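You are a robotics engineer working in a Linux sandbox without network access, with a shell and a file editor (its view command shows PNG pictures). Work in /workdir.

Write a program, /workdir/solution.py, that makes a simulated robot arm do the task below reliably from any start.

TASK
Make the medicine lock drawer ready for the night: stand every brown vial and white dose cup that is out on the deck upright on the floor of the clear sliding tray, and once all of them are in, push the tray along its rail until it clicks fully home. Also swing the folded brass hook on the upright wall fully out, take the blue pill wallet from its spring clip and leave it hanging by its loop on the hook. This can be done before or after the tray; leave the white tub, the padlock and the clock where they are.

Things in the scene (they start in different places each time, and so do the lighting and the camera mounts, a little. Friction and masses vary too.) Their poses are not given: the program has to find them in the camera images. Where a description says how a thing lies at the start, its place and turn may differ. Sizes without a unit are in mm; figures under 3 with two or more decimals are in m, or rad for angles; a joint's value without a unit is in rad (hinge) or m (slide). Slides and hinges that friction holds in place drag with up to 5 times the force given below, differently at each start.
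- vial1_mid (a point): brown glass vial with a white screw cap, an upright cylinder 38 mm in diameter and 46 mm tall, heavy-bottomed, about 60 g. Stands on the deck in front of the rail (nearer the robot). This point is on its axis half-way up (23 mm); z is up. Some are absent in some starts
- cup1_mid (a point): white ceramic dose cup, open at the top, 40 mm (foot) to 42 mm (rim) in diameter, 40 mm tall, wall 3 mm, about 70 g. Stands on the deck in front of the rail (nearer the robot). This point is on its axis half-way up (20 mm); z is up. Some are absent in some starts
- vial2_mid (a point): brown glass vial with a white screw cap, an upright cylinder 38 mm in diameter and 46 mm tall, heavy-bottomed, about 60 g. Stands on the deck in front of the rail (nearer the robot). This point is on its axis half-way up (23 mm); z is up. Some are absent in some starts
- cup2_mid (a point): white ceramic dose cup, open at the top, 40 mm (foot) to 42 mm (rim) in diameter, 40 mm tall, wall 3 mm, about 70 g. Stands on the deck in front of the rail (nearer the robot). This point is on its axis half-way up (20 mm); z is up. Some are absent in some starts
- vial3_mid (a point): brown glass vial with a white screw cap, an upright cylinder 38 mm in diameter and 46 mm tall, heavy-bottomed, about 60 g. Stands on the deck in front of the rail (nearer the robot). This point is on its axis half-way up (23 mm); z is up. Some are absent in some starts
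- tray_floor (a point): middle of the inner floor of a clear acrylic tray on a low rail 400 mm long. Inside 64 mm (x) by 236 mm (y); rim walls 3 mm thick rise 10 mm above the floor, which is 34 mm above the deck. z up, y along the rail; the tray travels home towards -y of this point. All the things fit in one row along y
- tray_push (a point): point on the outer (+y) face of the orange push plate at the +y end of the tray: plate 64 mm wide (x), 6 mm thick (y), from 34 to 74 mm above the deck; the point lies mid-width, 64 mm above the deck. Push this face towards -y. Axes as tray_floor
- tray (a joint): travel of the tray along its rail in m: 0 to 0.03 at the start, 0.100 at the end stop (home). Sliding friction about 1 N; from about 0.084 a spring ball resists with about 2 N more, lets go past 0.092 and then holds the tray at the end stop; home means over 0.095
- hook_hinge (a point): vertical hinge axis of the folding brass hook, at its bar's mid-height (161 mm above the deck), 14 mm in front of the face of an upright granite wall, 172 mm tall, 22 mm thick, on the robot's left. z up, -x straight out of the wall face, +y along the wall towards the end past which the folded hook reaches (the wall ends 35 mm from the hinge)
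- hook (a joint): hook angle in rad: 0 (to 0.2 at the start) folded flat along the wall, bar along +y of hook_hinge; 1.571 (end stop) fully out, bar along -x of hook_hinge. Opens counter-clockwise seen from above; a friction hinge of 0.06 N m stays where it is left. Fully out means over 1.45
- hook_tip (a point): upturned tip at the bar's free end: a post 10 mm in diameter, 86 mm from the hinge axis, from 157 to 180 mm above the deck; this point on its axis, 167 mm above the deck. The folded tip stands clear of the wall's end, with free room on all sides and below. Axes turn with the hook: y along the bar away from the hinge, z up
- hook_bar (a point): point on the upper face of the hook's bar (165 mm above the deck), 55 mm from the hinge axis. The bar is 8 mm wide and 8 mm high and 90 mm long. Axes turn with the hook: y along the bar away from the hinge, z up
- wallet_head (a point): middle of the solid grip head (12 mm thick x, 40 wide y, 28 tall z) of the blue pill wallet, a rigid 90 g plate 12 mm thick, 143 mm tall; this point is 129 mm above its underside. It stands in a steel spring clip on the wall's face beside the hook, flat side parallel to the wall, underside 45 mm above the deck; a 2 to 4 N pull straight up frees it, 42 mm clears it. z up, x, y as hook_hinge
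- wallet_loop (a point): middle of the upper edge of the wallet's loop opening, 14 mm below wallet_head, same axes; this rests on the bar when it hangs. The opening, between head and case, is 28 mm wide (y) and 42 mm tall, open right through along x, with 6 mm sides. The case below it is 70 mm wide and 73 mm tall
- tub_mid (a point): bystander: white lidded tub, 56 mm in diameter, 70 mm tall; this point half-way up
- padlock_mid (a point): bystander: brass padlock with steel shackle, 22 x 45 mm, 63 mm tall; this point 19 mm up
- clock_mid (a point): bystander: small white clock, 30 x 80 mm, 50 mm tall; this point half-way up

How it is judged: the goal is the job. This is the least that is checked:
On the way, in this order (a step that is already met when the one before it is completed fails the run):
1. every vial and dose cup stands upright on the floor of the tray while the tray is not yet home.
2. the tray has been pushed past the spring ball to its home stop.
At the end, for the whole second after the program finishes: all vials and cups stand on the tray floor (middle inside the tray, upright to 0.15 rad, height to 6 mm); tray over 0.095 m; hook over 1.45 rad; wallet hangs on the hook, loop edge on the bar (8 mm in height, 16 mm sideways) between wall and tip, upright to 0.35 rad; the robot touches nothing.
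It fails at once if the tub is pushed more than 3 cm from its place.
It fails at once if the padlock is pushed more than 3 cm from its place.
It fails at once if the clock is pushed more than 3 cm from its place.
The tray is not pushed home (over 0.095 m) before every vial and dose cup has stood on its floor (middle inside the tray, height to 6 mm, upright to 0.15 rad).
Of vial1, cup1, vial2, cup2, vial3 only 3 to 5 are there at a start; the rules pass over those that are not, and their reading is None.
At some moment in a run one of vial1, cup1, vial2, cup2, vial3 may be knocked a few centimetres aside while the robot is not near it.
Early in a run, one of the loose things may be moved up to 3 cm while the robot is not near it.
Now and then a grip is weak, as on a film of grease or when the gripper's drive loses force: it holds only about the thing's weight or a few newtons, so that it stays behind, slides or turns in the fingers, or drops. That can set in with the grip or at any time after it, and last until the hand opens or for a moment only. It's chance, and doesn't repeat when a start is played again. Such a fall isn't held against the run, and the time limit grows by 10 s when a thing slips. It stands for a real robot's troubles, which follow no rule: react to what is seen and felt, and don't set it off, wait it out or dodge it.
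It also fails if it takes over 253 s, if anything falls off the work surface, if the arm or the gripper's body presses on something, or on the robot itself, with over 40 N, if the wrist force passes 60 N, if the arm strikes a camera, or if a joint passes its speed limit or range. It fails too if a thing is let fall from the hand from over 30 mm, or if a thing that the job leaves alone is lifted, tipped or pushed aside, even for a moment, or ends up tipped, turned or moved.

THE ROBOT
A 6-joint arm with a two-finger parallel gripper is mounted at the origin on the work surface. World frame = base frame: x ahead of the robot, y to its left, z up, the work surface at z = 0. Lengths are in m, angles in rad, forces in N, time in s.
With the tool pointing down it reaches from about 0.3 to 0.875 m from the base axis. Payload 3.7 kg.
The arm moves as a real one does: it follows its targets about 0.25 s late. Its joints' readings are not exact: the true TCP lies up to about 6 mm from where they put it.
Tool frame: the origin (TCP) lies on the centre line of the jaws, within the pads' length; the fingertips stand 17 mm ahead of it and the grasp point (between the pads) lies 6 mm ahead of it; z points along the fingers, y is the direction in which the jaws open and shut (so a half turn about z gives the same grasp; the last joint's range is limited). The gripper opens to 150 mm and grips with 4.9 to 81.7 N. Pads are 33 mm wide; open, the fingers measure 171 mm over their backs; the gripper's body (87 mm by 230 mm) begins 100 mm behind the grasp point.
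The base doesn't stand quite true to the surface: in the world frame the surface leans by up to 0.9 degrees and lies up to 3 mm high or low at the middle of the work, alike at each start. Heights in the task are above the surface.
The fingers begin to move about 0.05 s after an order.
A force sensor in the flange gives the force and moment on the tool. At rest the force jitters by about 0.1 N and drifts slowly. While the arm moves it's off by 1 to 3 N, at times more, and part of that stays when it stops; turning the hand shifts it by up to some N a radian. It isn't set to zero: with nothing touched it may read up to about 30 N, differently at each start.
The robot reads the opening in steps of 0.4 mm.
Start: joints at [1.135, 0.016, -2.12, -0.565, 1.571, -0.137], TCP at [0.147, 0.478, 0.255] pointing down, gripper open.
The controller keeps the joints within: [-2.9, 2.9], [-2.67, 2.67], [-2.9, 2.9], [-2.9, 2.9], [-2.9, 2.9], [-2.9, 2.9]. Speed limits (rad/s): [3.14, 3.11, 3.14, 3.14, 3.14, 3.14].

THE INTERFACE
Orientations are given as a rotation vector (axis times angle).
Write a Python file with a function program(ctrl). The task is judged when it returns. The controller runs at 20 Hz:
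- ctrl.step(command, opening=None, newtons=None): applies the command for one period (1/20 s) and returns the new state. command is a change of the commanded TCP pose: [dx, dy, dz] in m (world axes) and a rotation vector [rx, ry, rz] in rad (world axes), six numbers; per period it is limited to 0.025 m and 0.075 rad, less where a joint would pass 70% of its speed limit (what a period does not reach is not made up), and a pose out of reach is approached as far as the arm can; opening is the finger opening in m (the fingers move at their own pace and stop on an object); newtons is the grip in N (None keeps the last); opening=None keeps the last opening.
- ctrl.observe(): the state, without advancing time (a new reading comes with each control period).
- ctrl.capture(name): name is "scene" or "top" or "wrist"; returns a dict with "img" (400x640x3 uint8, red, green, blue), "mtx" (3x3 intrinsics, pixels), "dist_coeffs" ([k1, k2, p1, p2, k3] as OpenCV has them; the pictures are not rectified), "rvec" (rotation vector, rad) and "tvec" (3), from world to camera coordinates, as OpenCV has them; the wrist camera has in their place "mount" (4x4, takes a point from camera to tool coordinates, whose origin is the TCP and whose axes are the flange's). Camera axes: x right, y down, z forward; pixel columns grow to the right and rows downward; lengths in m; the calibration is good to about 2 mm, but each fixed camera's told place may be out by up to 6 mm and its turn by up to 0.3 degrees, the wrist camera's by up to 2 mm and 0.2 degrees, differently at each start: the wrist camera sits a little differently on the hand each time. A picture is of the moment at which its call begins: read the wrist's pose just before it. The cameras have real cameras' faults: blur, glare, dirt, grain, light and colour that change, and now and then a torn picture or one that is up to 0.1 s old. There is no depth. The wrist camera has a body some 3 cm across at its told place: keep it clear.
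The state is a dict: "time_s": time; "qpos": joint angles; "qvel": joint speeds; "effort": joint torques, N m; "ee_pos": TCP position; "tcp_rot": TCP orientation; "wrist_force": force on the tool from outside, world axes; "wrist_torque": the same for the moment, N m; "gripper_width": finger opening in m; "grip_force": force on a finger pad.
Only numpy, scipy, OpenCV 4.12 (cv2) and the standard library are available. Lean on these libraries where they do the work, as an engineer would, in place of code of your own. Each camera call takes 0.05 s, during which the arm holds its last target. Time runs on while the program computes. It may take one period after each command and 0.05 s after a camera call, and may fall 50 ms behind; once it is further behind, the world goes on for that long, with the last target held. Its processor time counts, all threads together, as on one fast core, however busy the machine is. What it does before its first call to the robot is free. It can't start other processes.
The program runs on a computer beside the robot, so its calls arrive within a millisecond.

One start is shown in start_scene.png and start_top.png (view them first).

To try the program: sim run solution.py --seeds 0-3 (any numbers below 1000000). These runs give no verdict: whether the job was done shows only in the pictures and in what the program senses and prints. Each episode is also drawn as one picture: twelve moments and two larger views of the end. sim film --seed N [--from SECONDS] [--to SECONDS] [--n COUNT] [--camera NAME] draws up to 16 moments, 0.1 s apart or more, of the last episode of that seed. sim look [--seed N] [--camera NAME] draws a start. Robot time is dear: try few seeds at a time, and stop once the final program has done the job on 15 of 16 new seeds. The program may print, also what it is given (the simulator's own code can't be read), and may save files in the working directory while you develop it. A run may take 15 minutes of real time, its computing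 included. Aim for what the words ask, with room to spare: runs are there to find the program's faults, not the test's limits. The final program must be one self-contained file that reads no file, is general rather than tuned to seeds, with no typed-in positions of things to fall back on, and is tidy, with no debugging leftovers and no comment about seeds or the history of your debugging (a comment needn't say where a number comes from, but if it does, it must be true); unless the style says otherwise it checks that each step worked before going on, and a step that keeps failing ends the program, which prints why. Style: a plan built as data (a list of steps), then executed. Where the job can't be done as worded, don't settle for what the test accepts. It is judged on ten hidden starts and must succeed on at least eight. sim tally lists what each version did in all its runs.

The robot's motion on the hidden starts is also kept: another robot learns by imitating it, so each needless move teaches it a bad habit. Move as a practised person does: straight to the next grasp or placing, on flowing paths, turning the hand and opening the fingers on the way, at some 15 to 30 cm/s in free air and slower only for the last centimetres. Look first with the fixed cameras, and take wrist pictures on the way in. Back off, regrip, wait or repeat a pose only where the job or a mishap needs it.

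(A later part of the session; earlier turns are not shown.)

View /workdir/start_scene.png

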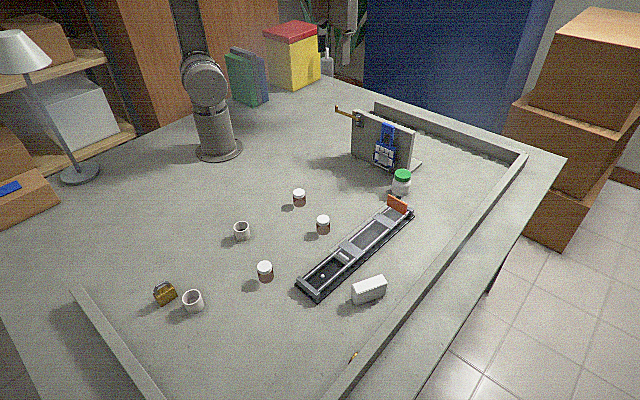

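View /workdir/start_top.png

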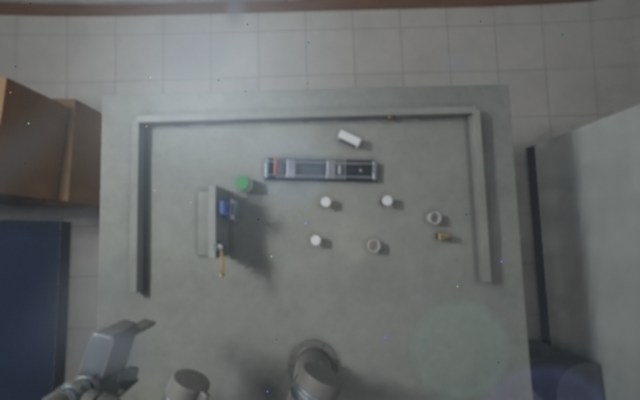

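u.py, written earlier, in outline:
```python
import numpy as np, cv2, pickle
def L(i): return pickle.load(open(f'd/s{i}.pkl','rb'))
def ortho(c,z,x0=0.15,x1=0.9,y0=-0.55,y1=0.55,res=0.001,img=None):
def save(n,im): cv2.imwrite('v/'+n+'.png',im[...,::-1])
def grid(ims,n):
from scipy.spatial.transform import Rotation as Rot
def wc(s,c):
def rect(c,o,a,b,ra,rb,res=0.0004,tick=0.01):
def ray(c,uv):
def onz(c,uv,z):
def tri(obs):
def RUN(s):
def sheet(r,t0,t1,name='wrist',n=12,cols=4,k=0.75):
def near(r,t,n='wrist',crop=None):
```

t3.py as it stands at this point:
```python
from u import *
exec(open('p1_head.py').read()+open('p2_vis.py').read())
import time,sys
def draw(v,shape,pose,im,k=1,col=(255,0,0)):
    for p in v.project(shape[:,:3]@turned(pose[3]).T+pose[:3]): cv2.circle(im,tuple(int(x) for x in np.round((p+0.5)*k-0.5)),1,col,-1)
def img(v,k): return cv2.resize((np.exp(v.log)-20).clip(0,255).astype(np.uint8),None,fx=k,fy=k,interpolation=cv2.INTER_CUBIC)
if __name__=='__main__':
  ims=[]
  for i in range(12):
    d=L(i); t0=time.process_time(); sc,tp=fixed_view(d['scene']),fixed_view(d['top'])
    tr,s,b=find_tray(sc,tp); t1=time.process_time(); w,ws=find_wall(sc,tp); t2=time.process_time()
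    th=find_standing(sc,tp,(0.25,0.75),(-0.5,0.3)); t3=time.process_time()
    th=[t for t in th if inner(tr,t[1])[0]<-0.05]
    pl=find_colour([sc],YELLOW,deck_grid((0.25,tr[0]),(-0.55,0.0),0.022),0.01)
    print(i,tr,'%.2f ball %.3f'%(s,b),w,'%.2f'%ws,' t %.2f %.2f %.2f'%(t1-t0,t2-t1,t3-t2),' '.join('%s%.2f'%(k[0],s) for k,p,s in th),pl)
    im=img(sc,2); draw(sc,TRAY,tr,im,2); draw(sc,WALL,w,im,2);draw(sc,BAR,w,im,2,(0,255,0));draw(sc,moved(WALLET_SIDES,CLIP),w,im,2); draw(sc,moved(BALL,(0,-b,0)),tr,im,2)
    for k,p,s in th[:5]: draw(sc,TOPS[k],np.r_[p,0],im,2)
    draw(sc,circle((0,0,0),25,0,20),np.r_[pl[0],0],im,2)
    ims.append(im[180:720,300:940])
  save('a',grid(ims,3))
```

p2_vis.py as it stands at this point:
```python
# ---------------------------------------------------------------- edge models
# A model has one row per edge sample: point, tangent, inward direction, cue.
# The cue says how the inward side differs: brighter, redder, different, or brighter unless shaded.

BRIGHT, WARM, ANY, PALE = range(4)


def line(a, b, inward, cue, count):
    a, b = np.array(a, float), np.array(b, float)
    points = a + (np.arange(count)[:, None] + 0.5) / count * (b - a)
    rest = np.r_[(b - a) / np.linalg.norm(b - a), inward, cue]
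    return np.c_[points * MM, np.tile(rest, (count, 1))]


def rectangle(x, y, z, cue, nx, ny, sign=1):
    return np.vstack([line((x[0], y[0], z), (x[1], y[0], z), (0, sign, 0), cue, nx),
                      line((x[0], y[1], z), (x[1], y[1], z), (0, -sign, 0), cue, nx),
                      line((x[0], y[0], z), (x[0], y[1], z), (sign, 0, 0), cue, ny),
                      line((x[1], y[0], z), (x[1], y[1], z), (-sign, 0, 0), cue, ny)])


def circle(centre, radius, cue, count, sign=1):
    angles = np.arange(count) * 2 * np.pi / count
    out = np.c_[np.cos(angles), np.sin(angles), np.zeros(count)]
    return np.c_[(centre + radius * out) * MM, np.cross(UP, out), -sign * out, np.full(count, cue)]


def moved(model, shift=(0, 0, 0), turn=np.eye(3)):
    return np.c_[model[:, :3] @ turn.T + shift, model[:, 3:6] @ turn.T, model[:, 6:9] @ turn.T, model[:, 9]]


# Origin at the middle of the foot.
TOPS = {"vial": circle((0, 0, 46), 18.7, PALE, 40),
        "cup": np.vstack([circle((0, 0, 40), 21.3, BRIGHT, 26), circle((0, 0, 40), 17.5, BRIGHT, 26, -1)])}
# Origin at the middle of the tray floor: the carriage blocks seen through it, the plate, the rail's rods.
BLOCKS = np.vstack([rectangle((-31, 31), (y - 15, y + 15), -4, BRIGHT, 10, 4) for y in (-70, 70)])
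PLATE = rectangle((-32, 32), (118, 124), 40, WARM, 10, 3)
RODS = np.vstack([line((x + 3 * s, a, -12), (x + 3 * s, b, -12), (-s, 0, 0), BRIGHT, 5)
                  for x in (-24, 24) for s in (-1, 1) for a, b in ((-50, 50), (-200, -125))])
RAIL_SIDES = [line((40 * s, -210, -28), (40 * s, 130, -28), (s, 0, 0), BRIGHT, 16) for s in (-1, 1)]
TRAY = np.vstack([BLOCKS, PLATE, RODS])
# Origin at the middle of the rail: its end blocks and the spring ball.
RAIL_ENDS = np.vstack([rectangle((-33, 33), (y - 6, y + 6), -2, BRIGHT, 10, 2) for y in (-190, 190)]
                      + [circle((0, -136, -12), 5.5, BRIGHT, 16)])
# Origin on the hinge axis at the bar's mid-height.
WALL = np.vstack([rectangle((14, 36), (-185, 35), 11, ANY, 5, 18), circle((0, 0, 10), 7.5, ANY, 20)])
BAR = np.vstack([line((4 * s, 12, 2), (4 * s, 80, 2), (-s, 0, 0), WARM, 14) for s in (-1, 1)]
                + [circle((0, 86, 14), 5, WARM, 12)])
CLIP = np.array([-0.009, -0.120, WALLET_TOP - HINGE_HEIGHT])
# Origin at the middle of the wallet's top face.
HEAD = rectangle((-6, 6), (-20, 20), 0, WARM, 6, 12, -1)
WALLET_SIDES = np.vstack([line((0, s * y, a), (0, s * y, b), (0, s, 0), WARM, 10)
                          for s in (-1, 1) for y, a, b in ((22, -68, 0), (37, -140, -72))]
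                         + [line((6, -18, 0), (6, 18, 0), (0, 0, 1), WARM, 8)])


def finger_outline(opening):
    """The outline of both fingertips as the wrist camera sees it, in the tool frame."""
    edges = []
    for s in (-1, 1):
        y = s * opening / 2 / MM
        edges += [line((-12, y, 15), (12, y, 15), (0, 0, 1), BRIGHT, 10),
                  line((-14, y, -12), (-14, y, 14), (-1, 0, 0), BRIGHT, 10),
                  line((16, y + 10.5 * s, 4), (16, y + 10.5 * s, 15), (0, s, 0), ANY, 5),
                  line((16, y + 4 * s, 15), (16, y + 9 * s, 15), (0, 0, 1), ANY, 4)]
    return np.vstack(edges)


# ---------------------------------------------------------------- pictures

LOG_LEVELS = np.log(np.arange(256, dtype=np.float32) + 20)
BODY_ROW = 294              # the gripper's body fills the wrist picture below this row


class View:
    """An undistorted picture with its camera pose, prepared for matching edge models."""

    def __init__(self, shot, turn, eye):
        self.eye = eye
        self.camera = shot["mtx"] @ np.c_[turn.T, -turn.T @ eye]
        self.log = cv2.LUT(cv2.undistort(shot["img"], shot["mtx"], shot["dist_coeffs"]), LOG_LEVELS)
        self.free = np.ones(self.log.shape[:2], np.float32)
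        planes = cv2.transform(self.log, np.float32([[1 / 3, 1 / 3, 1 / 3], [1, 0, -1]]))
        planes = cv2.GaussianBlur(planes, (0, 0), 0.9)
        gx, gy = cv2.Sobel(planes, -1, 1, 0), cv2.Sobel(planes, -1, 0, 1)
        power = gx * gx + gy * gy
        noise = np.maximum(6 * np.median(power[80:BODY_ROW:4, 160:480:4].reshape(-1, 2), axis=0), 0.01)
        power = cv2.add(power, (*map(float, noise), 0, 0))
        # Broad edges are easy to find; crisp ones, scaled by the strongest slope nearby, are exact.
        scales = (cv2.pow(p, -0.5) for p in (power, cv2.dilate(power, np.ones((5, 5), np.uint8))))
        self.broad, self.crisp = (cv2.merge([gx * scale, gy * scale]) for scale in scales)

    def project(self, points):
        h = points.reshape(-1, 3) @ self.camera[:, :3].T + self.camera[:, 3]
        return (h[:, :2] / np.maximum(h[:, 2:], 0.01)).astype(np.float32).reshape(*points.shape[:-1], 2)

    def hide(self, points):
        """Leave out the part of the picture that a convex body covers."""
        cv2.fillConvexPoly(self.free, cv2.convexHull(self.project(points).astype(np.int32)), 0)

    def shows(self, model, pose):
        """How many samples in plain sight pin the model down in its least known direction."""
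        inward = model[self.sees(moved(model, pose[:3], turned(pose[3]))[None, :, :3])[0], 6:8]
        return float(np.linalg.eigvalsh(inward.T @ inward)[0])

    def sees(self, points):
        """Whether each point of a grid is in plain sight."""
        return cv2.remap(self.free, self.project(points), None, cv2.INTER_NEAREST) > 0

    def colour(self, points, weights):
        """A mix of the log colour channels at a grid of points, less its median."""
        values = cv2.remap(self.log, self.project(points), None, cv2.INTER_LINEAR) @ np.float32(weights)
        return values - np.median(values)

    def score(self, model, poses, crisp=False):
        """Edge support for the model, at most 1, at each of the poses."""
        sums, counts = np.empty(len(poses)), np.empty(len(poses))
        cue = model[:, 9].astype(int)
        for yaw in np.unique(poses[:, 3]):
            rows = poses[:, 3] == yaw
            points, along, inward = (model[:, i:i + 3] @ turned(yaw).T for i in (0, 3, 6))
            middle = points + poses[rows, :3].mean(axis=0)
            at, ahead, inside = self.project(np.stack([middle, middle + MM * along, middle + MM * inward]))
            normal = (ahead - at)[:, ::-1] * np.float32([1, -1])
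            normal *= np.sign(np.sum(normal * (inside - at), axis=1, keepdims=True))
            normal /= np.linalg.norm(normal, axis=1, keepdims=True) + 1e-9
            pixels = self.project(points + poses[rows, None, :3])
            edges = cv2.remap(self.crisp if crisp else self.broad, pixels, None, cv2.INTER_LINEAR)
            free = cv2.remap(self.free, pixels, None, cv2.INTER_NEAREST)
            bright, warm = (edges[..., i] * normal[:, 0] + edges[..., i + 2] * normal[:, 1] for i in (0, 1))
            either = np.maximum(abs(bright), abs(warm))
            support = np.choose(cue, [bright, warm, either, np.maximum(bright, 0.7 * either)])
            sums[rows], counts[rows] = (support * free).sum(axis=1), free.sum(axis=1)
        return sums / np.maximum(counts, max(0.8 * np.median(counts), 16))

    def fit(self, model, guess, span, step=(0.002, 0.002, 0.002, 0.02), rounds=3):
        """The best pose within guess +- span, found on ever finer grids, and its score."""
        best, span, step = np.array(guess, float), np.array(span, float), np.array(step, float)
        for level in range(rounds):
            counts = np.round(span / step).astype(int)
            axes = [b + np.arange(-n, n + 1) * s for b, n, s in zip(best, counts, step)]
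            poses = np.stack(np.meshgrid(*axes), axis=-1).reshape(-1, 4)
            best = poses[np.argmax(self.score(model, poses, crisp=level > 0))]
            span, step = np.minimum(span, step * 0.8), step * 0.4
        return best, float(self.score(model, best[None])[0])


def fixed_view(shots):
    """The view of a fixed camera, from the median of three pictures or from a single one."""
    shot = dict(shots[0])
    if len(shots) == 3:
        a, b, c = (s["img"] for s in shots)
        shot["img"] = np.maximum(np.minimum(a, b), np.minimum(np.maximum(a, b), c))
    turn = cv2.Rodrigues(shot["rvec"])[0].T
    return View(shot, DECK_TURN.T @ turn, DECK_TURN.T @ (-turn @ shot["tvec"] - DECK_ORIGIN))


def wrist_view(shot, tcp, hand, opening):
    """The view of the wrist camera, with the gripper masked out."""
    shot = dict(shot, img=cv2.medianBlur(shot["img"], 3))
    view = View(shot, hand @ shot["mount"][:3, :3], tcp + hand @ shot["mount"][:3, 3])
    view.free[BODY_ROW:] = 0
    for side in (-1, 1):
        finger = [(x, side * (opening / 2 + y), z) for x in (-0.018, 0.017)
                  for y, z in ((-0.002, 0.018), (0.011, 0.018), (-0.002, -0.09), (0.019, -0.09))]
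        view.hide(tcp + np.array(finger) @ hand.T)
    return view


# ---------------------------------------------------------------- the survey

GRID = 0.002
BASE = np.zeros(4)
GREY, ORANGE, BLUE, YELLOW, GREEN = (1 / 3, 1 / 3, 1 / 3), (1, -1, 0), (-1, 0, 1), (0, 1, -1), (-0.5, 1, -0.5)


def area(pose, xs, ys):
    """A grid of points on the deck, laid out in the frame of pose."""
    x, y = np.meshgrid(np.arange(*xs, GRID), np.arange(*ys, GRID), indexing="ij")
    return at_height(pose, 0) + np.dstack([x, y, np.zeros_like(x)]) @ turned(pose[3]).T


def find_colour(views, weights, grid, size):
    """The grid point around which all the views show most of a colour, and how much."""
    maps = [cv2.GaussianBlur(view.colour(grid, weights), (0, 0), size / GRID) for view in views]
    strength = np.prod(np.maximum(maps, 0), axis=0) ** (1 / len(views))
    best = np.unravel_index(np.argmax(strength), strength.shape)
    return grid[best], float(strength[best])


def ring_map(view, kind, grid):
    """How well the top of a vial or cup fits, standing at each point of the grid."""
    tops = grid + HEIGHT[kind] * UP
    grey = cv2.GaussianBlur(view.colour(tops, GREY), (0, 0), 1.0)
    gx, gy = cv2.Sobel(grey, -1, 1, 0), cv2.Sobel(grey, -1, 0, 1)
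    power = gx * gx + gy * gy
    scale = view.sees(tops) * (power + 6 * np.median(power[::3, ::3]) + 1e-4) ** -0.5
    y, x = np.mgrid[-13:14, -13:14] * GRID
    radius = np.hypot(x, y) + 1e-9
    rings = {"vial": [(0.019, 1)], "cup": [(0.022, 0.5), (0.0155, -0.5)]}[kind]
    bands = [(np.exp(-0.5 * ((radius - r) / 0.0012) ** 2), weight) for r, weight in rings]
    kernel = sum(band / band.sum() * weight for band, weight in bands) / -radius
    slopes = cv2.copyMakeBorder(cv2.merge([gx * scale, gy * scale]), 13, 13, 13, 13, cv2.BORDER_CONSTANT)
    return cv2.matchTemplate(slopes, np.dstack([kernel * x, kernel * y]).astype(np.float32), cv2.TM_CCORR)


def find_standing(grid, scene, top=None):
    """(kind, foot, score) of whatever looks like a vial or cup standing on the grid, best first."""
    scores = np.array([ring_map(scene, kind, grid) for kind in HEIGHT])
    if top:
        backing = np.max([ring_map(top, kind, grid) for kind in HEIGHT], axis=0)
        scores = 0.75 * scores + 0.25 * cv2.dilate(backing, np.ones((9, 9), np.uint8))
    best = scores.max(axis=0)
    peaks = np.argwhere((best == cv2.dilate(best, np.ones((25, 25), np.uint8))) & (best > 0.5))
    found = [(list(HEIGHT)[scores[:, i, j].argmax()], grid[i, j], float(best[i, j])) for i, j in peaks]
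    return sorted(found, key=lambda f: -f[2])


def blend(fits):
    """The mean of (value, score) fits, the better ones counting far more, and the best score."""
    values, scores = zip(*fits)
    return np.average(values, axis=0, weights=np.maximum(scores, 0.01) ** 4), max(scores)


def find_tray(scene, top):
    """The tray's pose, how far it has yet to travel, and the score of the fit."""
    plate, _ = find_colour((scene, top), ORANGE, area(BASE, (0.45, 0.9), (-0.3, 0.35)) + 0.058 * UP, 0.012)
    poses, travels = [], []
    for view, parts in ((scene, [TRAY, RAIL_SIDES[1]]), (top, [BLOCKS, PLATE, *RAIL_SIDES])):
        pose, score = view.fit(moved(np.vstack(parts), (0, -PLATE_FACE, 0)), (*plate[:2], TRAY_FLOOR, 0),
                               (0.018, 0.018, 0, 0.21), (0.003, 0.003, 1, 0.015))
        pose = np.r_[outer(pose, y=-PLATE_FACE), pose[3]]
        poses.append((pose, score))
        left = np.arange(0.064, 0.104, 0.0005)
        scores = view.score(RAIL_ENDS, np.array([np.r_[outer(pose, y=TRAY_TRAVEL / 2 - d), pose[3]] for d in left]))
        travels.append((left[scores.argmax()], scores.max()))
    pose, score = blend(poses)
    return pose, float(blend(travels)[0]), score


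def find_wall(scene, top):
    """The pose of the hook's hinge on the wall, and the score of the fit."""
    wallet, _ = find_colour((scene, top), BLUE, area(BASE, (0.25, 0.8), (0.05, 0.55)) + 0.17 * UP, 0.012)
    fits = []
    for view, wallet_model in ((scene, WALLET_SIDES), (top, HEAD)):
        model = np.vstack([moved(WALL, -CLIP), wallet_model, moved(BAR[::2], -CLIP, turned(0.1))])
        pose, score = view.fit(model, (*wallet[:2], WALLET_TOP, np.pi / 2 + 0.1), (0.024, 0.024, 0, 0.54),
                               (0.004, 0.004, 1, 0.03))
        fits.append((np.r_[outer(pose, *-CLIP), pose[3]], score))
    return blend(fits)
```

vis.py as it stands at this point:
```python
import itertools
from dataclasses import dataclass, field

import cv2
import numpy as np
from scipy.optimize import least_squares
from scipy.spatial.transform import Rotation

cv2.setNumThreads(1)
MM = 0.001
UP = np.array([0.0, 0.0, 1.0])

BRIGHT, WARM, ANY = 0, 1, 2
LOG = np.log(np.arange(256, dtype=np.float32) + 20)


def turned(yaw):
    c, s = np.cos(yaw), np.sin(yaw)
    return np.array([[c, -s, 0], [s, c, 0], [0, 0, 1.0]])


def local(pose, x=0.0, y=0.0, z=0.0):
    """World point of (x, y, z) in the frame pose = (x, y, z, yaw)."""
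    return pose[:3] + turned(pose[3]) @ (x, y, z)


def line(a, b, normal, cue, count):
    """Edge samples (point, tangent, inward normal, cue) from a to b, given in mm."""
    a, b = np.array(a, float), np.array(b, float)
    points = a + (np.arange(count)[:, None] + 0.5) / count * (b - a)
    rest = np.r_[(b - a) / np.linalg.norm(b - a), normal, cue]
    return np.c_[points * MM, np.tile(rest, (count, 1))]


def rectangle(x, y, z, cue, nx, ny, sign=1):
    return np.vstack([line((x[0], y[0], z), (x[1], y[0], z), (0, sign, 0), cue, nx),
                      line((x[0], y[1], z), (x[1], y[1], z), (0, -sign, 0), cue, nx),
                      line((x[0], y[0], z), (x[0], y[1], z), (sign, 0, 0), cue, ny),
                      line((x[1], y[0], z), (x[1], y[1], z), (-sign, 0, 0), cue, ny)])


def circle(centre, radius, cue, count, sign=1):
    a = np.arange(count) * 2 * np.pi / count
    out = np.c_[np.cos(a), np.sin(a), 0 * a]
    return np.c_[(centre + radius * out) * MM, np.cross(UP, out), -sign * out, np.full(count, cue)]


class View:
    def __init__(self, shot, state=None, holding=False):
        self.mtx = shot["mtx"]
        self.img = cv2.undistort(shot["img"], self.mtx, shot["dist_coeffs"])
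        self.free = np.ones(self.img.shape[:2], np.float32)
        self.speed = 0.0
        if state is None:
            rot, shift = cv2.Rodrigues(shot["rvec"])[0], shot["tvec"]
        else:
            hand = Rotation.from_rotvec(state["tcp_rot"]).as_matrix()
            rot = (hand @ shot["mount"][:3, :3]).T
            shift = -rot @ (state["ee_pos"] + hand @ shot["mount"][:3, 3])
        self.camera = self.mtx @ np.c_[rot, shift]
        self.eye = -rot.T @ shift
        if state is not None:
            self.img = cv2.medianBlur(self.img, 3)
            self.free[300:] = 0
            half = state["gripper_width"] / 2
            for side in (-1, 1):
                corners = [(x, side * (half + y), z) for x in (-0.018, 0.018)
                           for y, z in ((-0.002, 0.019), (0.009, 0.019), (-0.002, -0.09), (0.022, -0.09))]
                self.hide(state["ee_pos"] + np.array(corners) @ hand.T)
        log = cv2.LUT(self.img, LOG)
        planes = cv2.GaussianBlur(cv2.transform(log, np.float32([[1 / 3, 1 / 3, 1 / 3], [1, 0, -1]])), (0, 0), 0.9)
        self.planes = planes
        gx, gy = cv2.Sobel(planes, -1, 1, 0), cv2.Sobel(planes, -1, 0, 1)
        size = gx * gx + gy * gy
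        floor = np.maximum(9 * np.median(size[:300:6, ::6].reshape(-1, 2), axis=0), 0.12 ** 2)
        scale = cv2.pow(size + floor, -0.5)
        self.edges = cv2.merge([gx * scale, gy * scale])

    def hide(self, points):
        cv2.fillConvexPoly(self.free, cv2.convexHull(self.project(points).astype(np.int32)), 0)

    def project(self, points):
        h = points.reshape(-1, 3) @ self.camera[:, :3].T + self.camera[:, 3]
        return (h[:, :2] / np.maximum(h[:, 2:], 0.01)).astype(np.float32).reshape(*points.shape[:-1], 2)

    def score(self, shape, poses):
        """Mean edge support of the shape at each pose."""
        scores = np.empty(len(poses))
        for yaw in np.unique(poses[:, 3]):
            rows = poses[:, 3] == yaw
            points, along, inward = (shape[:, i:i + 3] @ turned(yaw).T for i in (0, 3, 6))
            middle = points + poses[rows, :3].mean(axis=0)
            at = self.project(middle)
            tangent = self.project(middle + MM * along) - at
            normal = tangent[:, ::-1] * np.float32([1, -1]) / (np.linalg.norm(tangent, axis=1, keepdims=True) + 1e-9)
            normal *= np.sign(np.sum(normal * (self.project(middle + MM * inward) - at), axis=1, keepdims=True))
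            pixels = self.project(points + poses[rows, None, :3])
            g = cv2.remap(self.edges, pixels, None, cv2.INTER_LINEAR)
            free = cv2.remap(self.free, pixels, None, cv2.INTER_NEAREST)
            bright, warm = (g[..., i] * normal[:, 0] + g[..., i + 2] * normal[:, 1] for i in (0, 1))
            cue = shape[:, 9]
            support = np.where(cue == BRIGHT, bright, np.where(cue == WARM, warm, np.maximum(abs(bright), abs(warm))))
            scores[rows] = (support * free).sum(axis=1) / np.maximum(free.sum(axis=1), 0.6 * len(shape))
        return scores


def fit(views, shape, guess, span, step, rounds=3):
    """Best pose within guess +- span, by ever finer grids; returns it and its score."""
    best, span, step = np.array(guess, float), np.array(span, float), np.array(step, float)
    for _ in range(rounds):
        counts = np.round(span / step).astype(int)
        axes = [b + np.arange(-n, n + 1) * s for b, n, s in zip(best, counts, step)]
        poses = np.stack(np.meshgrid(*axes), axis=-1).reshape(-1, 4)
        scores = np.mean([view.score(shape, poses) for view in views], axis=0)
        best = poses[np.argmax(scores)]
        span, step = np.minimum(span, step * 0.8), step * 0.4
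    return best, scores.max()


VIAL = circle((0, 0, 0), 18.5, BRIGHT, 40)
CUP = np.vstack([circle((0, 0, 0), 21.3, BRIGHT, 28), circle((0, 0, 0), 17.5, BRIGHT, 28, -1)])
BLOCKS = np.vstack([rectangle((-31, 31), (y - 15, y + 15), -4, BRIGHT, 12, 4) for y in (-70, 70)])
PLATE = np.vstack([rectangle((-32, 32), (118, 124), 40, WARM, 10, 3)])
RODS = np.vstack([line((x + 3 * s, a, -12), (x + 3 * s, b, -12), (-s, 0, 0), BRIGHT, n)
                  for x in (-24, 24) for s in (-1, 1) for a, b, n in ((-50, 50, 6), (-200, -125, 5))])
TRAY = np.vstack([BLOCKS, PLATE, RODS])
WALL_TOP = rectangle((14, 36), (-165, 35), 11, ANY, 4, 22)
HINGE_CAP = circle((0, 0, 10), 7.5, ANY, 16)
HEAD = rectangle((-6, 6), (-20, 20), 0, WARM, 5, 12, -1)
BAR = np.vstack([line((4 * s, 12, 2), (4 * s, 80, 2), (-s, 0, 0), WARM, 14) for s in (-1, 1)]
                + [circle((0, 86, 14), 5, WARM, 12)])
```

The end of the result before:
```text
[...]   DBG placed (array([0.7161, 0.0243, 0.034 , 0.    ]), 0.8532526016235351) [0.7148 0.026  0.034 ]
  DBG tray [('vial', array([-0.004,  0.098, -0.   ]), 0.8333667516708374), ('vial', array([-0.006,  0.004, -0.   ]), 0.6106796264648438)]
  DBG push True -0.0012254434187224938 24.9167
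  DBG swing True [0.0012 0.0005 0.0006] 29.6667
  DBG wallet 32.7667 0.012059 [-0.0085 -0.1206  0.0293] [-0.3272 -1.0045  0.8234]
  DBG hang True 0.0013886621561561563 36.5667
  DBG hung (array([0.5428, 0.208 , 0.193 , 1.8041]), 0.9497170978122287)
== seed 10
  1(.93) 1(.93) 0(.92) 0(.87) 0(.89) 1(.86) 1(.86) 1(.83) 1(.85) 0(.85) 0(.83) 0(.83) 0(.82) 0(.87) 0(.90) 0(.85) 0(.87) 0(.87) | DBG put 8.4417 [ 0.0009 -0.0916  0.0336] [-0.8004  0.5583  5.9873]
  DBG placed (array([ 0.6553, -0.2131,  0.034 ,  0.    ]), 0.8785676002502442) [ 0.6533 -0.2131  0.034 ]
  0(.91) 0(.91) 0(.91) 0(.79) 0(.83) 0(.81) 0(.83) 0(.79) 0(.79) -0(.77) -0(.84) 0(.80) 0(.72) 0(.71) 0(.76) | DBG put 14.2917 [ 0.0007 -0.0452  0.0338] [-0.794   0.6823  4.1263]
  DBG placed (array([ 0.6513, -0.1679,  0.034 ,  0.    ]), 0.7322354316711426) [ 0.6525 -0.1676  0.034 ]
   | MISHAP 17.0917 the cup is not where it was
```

```bash
cd /workdir; cat >> u.py <<'E'
def peaks(r,th=12):
    from scipy.ndimage import median_filter
    F=np.array([st['wrist_force'] for st,_,_ in r['steps']]);T=np.array([st['time_s'] for st,_,_ in r['steps']])
    d=np.linalg.norm(F-median_filter(F,(31,1)),axis=1); return [(round(float(t),2),int(x)) for i,(t,x) in enumerate(zip(T,d)) if x>th and x==d[max(i-8,0):i+8].max()]
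E
python3 -c "
from u import *
for s in (1,3,4,5,6,7,9): print(s,peaks(RUN(s)))
r=RUN(10);print(*r['out'][-16:],sep='\n')
r1,r4,r6,r7=RUN(1),RUN(4),RUN(6),RUN(7)
trace(r1,41.9,42.8)
z=(160,100,2)
save('a',grid([near(r,15.8),near(r,16.5),near(r,14.4,'scene'),near(r4,4.1,crop=z),near(r4,6.5,crop=z),near(r4,9,crop=z),near(r6,10.8,crop=z),near(r1,10.2,crop=z),near(r7,19.7,crop=z)],3))
"
```

View /workdir/v/a.png

```text
1 [(37.17, 19), (42.57, 35)]
3 [(38.22, 15), (43.22, 30)]
4 [(31.58, 16), (37.13, 25), (43.68, 12)]
5 [(25.15, 18), (30.55, 29)]
6 [(27.64, 13), (38.09, 17), (43.34, 27)]
7 [(24.46, 26), (28.81, 18), (34.01, 26)]
9 [(25.02, 14), (29.82, 29)]
DBG sight 15.74 n52 [ 456.8967 -103.7486    0.        0.    ] 0.16 v0.26 [447.3767 -69.7486] False [ 0.5582 -0.1217  0.115 ]
DBG sight 15.74 n40 [519.5781 -25.3118   0.       0.    ] 0.87 v0.26 [520.4581 -14.5118] False [ 0.5582 -0.1217  0.115 ]
DBG sight 15.89 n52 [ 458.1767 -106.2286    0.        0.    ] 0.19 v0.24 [447.3767 -69.7486] False [ 0.5232 -0.105   0.115 ]
DBG sight 15.89 n40 [519.5132 -25.1557   0.       0.    ] 0.85 v0.24 [519.5132 -24.9157] False [ 0.5232 -0.105   0.115 ]
DBG sight 16.04 n52 [454.4967 -88.2286   0.       0.    ] 0.15 v0.24 [447.3767 -69.7486] False [ 0.491  -0.0897  0.1152]
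DBG sight 16.04 n40 [519.4332 -24.8289   0.       0.    ] 0.87 v0.24 [520.5532 -25.5489] False [ 0.491  -0.0897  0.1152]
DBG sight 16.19 n52 [454.4967 -95.3486   0.       0.    ] 0.16 v0.17 [447.3767 -69.7486] False [ 0.4645 -0.0772  0.1151]
DBG sight 16.19 n40 [519.066  -24.8009   0.       0.    ] 0.87 v0.17 [520.986  -25.6809] False [ 0.4645 -0.0772  0.1151]
DBG sight 16.34 n52 [454.5767 -74.2286   0.       0.    ] 0.15 v0.05 [447.3767 -69.7486] False [ 0.4524 -0.0715  0.1154]
DBG sight 16.34 n40 [518.6394 -24.4744   0.       0.    ] 0.87 v0.05 [520.9594 -25.6744] False [ 0.4524 -0.0715  0.1154]
DBG sight 16.49 n52 [474.1767 -63.7486   0.       0.    ] 0.13 v0.01 [447.3767 -69.7486] False [ 0.4494 -0.0701  0.1156]
DBG sight 16.64 n52 [453.0567 -93.0286   0.       0.    ] 0.14 v0.01 [447.3767 -69.7486] False [ 0.4483 -0.0696  0.1155]
DBG sight 16.79 n52 [467.6967 -55.7486   0.       0.    ] 0.14 v0.00 [447.3767 -69.7486] False [ 0.4479 -0.0694  0.1156]
DBG sight 16.94 n52 [468.4967 -54.9486   0.       0.    ] 0.15 v0.00 [447.3767 -69.7486] False [ 0.4477 -0.0694  0.1156]
DBG sight 17.09 n52 [467.8567 -55.4286   0.       0.    ] 0.15 v0.00 [447.3767 -69.7486] False [ 0.4477 -0.0693  0.1156]
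MISHAP 17.0917 the cup is not where it was
41.92 [427.1 247.4 163.5] [ 0.6  0.1 -0. ] [0. 0. 0.] 0.4 2.5
41.97 [429.4 247.5 163.5] [ 0.6  0.1 -0. ] [ 0.4 -0.3 -0.2] 0.4 2.5
42.02 [431.4 247.6 163.5] [ 0.6  0.1 -0. ] [ 0.   0.  -0.7] 0.4 2.4
42.07 [432.9 247.8 163.5] [ 0.6  0.1 -0. ] [ 0.3 -0.6 -0.7] 0.4 2.4
42.12 [434.2 248.  163.5] [ 0.6  0.1 -0. ] [ 0.5 -1.4 -0.5] 0.4 2.4
42.17 [435.2 248.2 163.5] [ 0.6  0.1 -0. ] [ 0.2 -1.3 -0.5] 0.4 2.5
42.22 [436.1 248.3 163.5] [ 0.6  0.1 -0. ] [ 0.1 -1.2 -0.7] 0.4 2.5
42.27 [436.8 248.5 163.5] [ 0.6  0.1 -0. ] [-0.  -1.3 -0.4] 0.4 2.6
42.32 [437.6 248.6 163.5] [ 0.6  0.1 -0. ] [-0.3 -1.8  0.1] 0.4 3.0
42.37 [438.2 248.7 163.5] [ 0.6  0.1 -0. ] [-1.4 -2.2  1.1] 0.4 3.4
42.42 [438.4 248.8 163.3] [ 0.6  0.1 -0. ] [-12.4  -6.   11.5] 0.4 9.2
42.47 [438.5 248.8 163.2] [-2.2 -0.4  0.2] [-19.3  -9.5  17.8] 0.4 13.1
42.52 [438.6 248.9 163.1] [-3.9 -0.9  0.3] [-23.8 -11.8  22.2] 0.4 15.8
42.57 [438.6 248.9 163.1] [-2.4 -0.7  1.3] [-24.1 -11.7  23.2] 0.4 15.8
42.62 [438.5 248.8 163.2] [-0.7 -0.2  3.4] [-16.1  -8.1  17. ] 0.4 11.5
42.67 [438.2 248.7 163.6] [0.  0.1 6.2] [ 4.2  1.  -2. ] 0.4 0.3
42.72 [437.9 248.4 164.8] [0.  0.1 9. ] [ 5.8  0.1 -0.8] 0.4 0.0
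42.77 [437.  248.  166.7] [ 0.   0.1 10.8] [ 6.  -0.2 -1.3] 0.4 0.0
```

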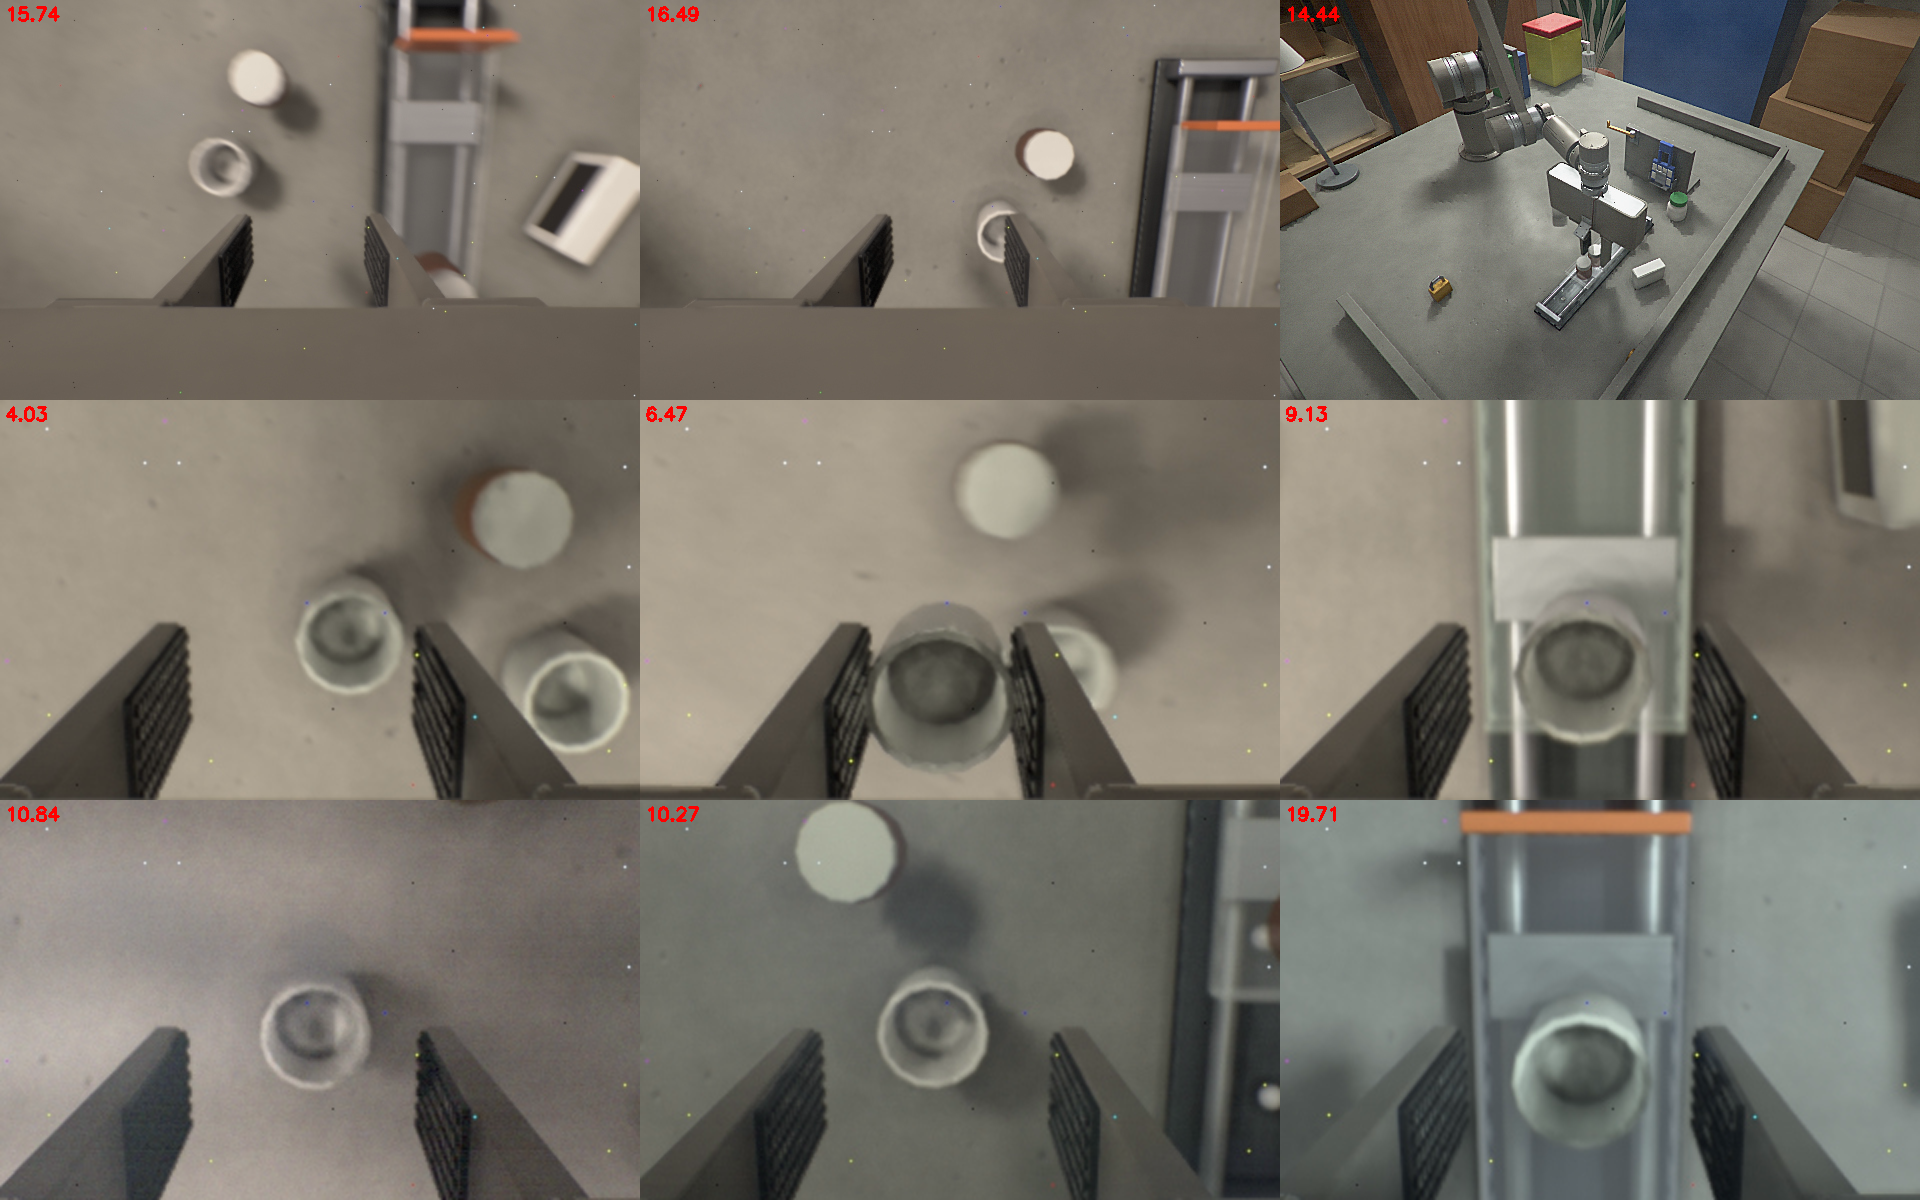

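```bash
cd /workdir; cat > t6.py <<'E'
from u import *
import re,sys
src=open('p1_head.py').read()+open('p2_vis.py').read()
def nums(o): return [float(x) for x in re.findall(r'-?\d+\.\d*(?:e-?\d+)?',o)]
runs={s:RUN(s) for s in (1,3,4,5,6,7,9)}
for floor,c1,c2 in ((0.01,'BRIGHT','BRIGHT'),(0.004,'BRIGHT','BRIGHT'),(0.004,'PALE','BRIGHT'),(0.004,'PALE','PALE'),(0.0015,'PALE','BRIGHT')):
    exec(src.replace('axis=0), 0.01)','axis=0), %f)'%floor).replace('21.3, BRIGHT','21.3, '+c1).replace('17.5, BRIGHT','17.5, '+c2))
    def wv(st,c): return wrist_view(c,DECK_TURN.T@(st['ee_pos']-DECK_ORIGIN),DECK_TURN.T@Rot.from_rotvec(st['tcp_rot']).as_matrix(),st['gripper_width'])
    R={k:[] for k in('ap cup','ap vial','pl cup','pl vial','false cup','false vial','sc cup','sc vial','scfalse cup','scfalse vial','tfalse cup','tfalse vial')}
    for s,r in runs.items():
        G=[nums(o) for o in r['out'] if 'G grip' in o]; P=[nums(o) for o in r['out'] if 'G placed' in o]; T=[nums(o)[0] for o in r['out'] if 'G put' in o]
        W=[(st,c) for n,st,c in r['pics'] if n=='wrist']; sc=fixed_view([[c for n,st,c in r['pics'] if n=='scene'][-2]]); sc0=fixed_view([[c for n,st,c in r['pics'] if n=='scene'][0]])
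        for g,p,t in zip(G,P,T):
            k='cup' if g[1]>0.0395 else 'vial'
            for st,c in [w for w in W if w[0]['time_s']<g[0]-0.1][-4:]:
                v=wv(st,c); R['ap '+k].append(v.fit(TOPS[k],(*g[5:8],0),(.01,.01,0,0))[1]); R['false '+k].append(v.fit(TOPS[k],(g[5]-0.05,g[6]+0.05,0,0),(.02,.02,0,0))[1])
            st,c=[w for w in W if w[0]['time_s']>t][0]; v=wv(st,c); R['pl '+k].append(v.fit(TOPS[k],(*p[5:8],0),(.006,.006,0,0))[1])
            R['tfalse '+k].append(v.fit(TOPS[k],(p[5],p[6]+0.02,p[7],0),(.006,.006,0,0))[1])
            R['sc '+k].append(sc.fit(TOPS[k],(*p[5:8],0),(.014,.014,0,0))[1]); R['scfalse '+k].append(sc0.fit(TOPS[k],(*p[5:8],0),(.014,.014,0,0))[1])
    print(floor,c1,c2,*['%s %s'%(k,np.percentile(v,[0,10,50] if 'false' not in k else [50,90,100]).round(2)) for k,v in R.items()],sep=' | ')
E
python3 t6.py
```

```text
0.01 | BRIGHT | BRIGHT | ap cup [0.6  0.73 0.94] | ap vial [0.6  0.69 0.83] | pl cup [0.54 0.56 0.64] | pl vial [0.62 0.65 0.83] | false cup [0.09 0.11 0.14] | false vial [0.24 0.3  0.32] | sc cup [0.2  0.3  0.59] | sc vial [0.7  0.78 0.9 ] | scfalse cup [0.14 0.2  0.27] | scfalse vial [0.56 0.62 0.64] | tfalse cup [0.2  0.29 0.3 ] | tfalse vial [0.45 0.55 0.67]
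0.004 | BRIGHT | BRIGHT | ap cup [0.61 0.73 0.95] | ap vial [0.61 0.72 0.85] | pl cup [0.54 0.56 0.64] | pl vial [0.62 0.65 0.83] | false cup [0.11 0.14 0.15] | false vial [0.3  0.35 0.38] | sc cup [0.2  0.3  0.59] | sc vial [0.7  0.78 0.9 ] | scfalse cup [0.14 0.2  0.27] | scfalse vial [0.56 0.62 0.65] | tfalse cup [0.2  0.29 0.3 ] | tfalse vial [0.48 0.56 0.67]
0.004 | PALE | BRIGHT | ap cup [0.62 0.74 0.95] | ap vial [0.61 0.72 0.85] | pl cup [0.6  0.61 0.75] | pl vial [0.62 0.65 0.83] | false cup [0.18 0.22 0.24] | false vial [0.3  0.35 0.38] | sc cup [0.44 0.53 0.64] | sc vial [0.7  0.78 0.9 ] | scfalse cup [0.43 0.54 0.58] | scfalse vial [0.56 0.62 0.65] | tfalse cup [0.41 0.5  0.54] | tfalse vial [0.48 0.56 0.67]
0.004 | PALE | PALE | ap cup [0.73 0.83 0.93] | ap vial [0.61 0.72 0.85] | pl cup [0.67 0.74 0.77] | pl vial [0.62 0.65 0.83] | false cup [0.26 0.32 0.54] | false vial [0.3  0.35 0.38] | sc cup [0.65 0.66 0.72] | sc vial [0.7  0.78 0.9 ] | scfalse cup [0.52 0.63 0.66] | scfalse vial [0.56 0.62 0.65] | tfalse cup [0.52 0.6  0.62] | tfalse vial [0.48 0.56 0.67]
0.0015 | PALE | BRIGHT | ap cup [0.63 0.74 0.95] | ap vial [0.61 0.73 0.85] | pl cup [0.6  0.62 0.75] | pl vial [0.63 0.66 0.84] | false cup [0.19 0.23 0.25] | false vial [0.32 0.38 0.4 ] | sc cup [0.44 0.53 0.64] | sc vial [0.7  0.78 0.9 ] | scfalse cup [0.43 0.54 0.58] | scfalse vial [0.56 0.62 0.65] | tfalse cup [0.41 0.5  0.54] | tfalse vial [0.48 0.56 0.68]
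```

```bash
cd /workdir; cat > t7.py <<'E'
from u import *
import re,sys
exec(open('p1_head.py').read()+open('p2_vis.py').read())
from t3 import draw,img
def nums(o): return [float(x) for x in re.findall(r'-?\d+\.\d*(?:e-?\d+)?',o)]
ims=[]
for s in (0,1,2,3,4,5,6,7,8,9):
    r=RUN(s)
    G=[nums(o) for o in r['out'] if 'G grip' in o]; Pt=[nums(o) for o in r['out'] if 'G put' in o]
    tr=np.array(nums([o for o in r['out'] if 'n122' in o][-1])[1:5])*(1e-3,1e-3,1e-3,1)
    S=[c for n,st,c in r['pics'] if n=='scene']; sc=fixed_view([S[-2]]); sc0=fixed_view(S[:3])
    pose,_=sc0.fit(np.vstack([TRAY,RAIL_SIDES[1]]),tr,(.021,.021,0,0),(.003,.003,1,1))
    im=img(sc,4);o=''
    for g,p in zip(G,Pt):
        k='cup' if g[1]>0.0395 else 'vial'; at=np.r_[outer(pose,y=p[2]),0]
        q,a=sc.fit(TOPS[k],at,(.006,.006,0,0)); b=fixed_view(S[:1]).fit(TOPS[k],at,(.006,.006,0,0))[1]; o+=' %s %.2f/%.2f'%(k,a,b); draw(sc,TOPS[k],q,im,4)
    print(s,(pose-tr)[:2]*1e3,o); c=(sc.project(pose[None,:3])[0]*4).astype(int); ims.append(im[c[1]-220:c[1]+160,c[0]-190:c[0]+190])
save('a',grid(ims,5))
E
python3 t7.py
```

View /workdir/v/a.png

```text
0 [-7.32  8.28]  vial 0.78/0.60 vial 0.82/0.38 cup 0.39/0.07 vial 0.71/0.54 cup 0.37/0.10
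1 [-0.72  2.88]  vial 0.88/0.60 cup 0.62/0.05 vial 0.80/0.41 vial 0.86/0.60 cup 0.58/0.08
2 [-6.48 12.36]  cup 0.61/0.09 cup 0.47/0.13 vial 0.73/0.39 vial 0.73/0.53 vial 0.83/0.58
3 [-1.08  0.36]  vial 0.65/0.40 vial 0.87/0.42 cup 0.29/0.15 cup 0.19/0.10 vial 0.81/0.59
4 [-6.48  6.72]  cup 0.73/0.07 vial 0.97/0.31 cup 0.68/0.15 vial 0.96/0.55
5 [-1.8   2.52]  vial 0.70/0.56 cup 0.47/0.11 cup 0.38/0.07
6 [0.   6.48]  vial 0.84/0.44 cup 0.73/0.08 cup 0.64/0.11 vial 0.90/0.54 vial 0.92/0.42
7 [-1.32  5.88]  vial 0.95/0.47 cup 0.59/0.05 cup 0.41/0.15 vial 0.93/0.53
8 [ 8.4  -0.72]  vial 0.91/0.37 cup 0.49/0.06 vial 0.95/0.50
9 [-7.32  8.28]  vial 0.76/0.53 vial 0.83/0.36 vial 0.93/0.60
```

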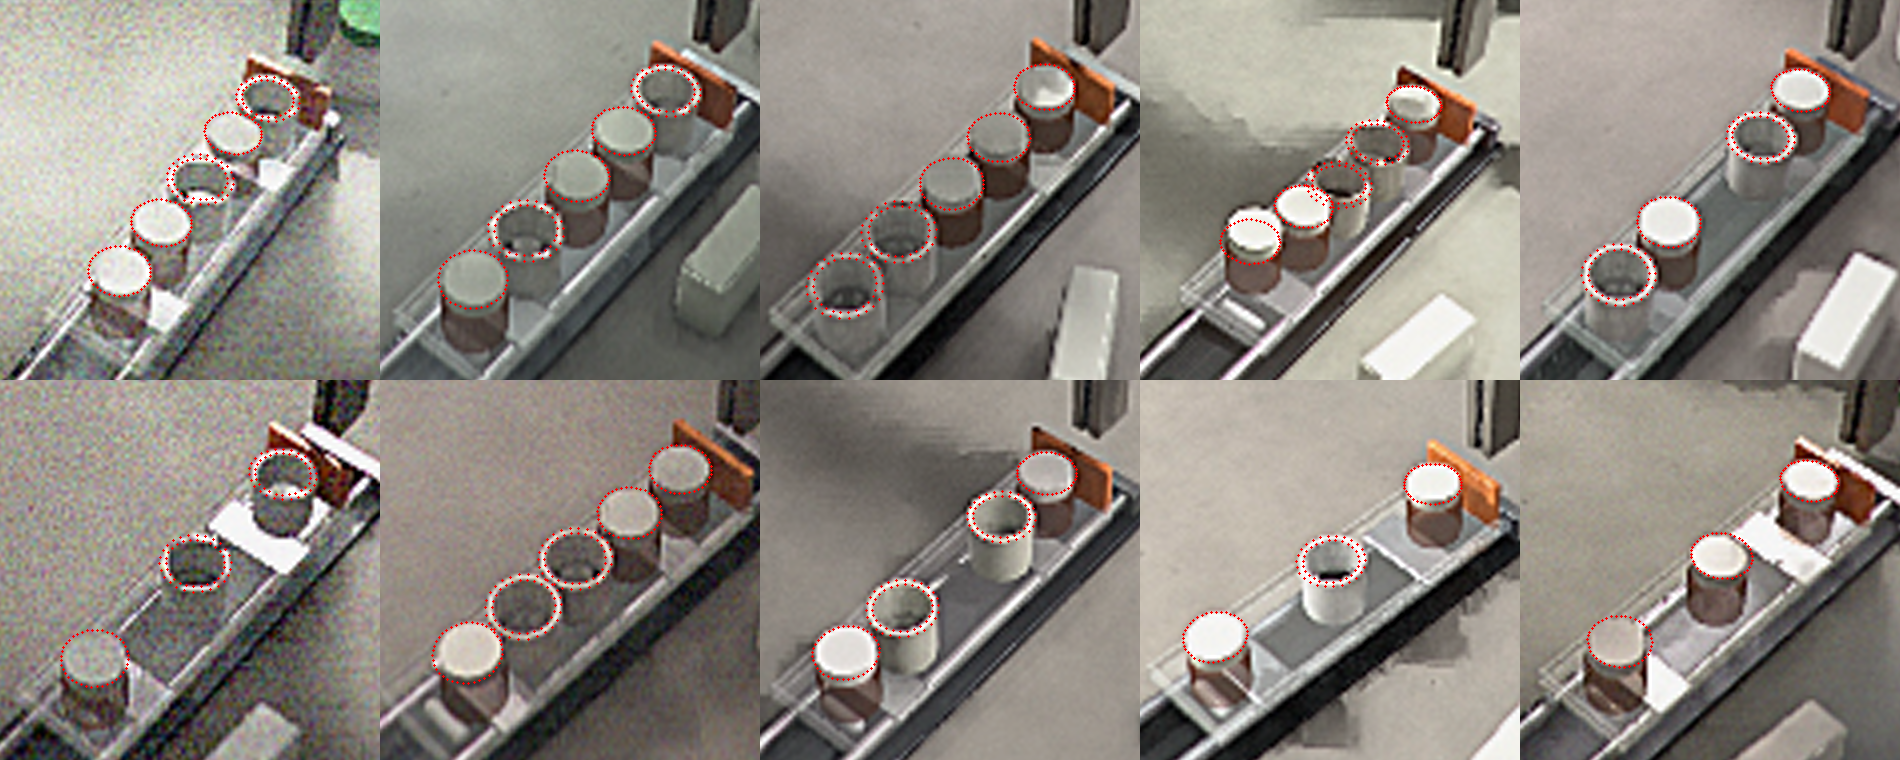

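```bash
cd /workdir; python3 -c "
from u import *
r=RUN(3)
save('a',grid([near(r,t,'scene',(290,150,4)) for t in (9.5,17,23.2,29,34,35.5)],3))
"; sim film --seed 3 --from 9 --to 36 --n 16 --camera top
```

View /workdir/v/a.png

```text
picture: /workdir/pics/part_0_3.png
```

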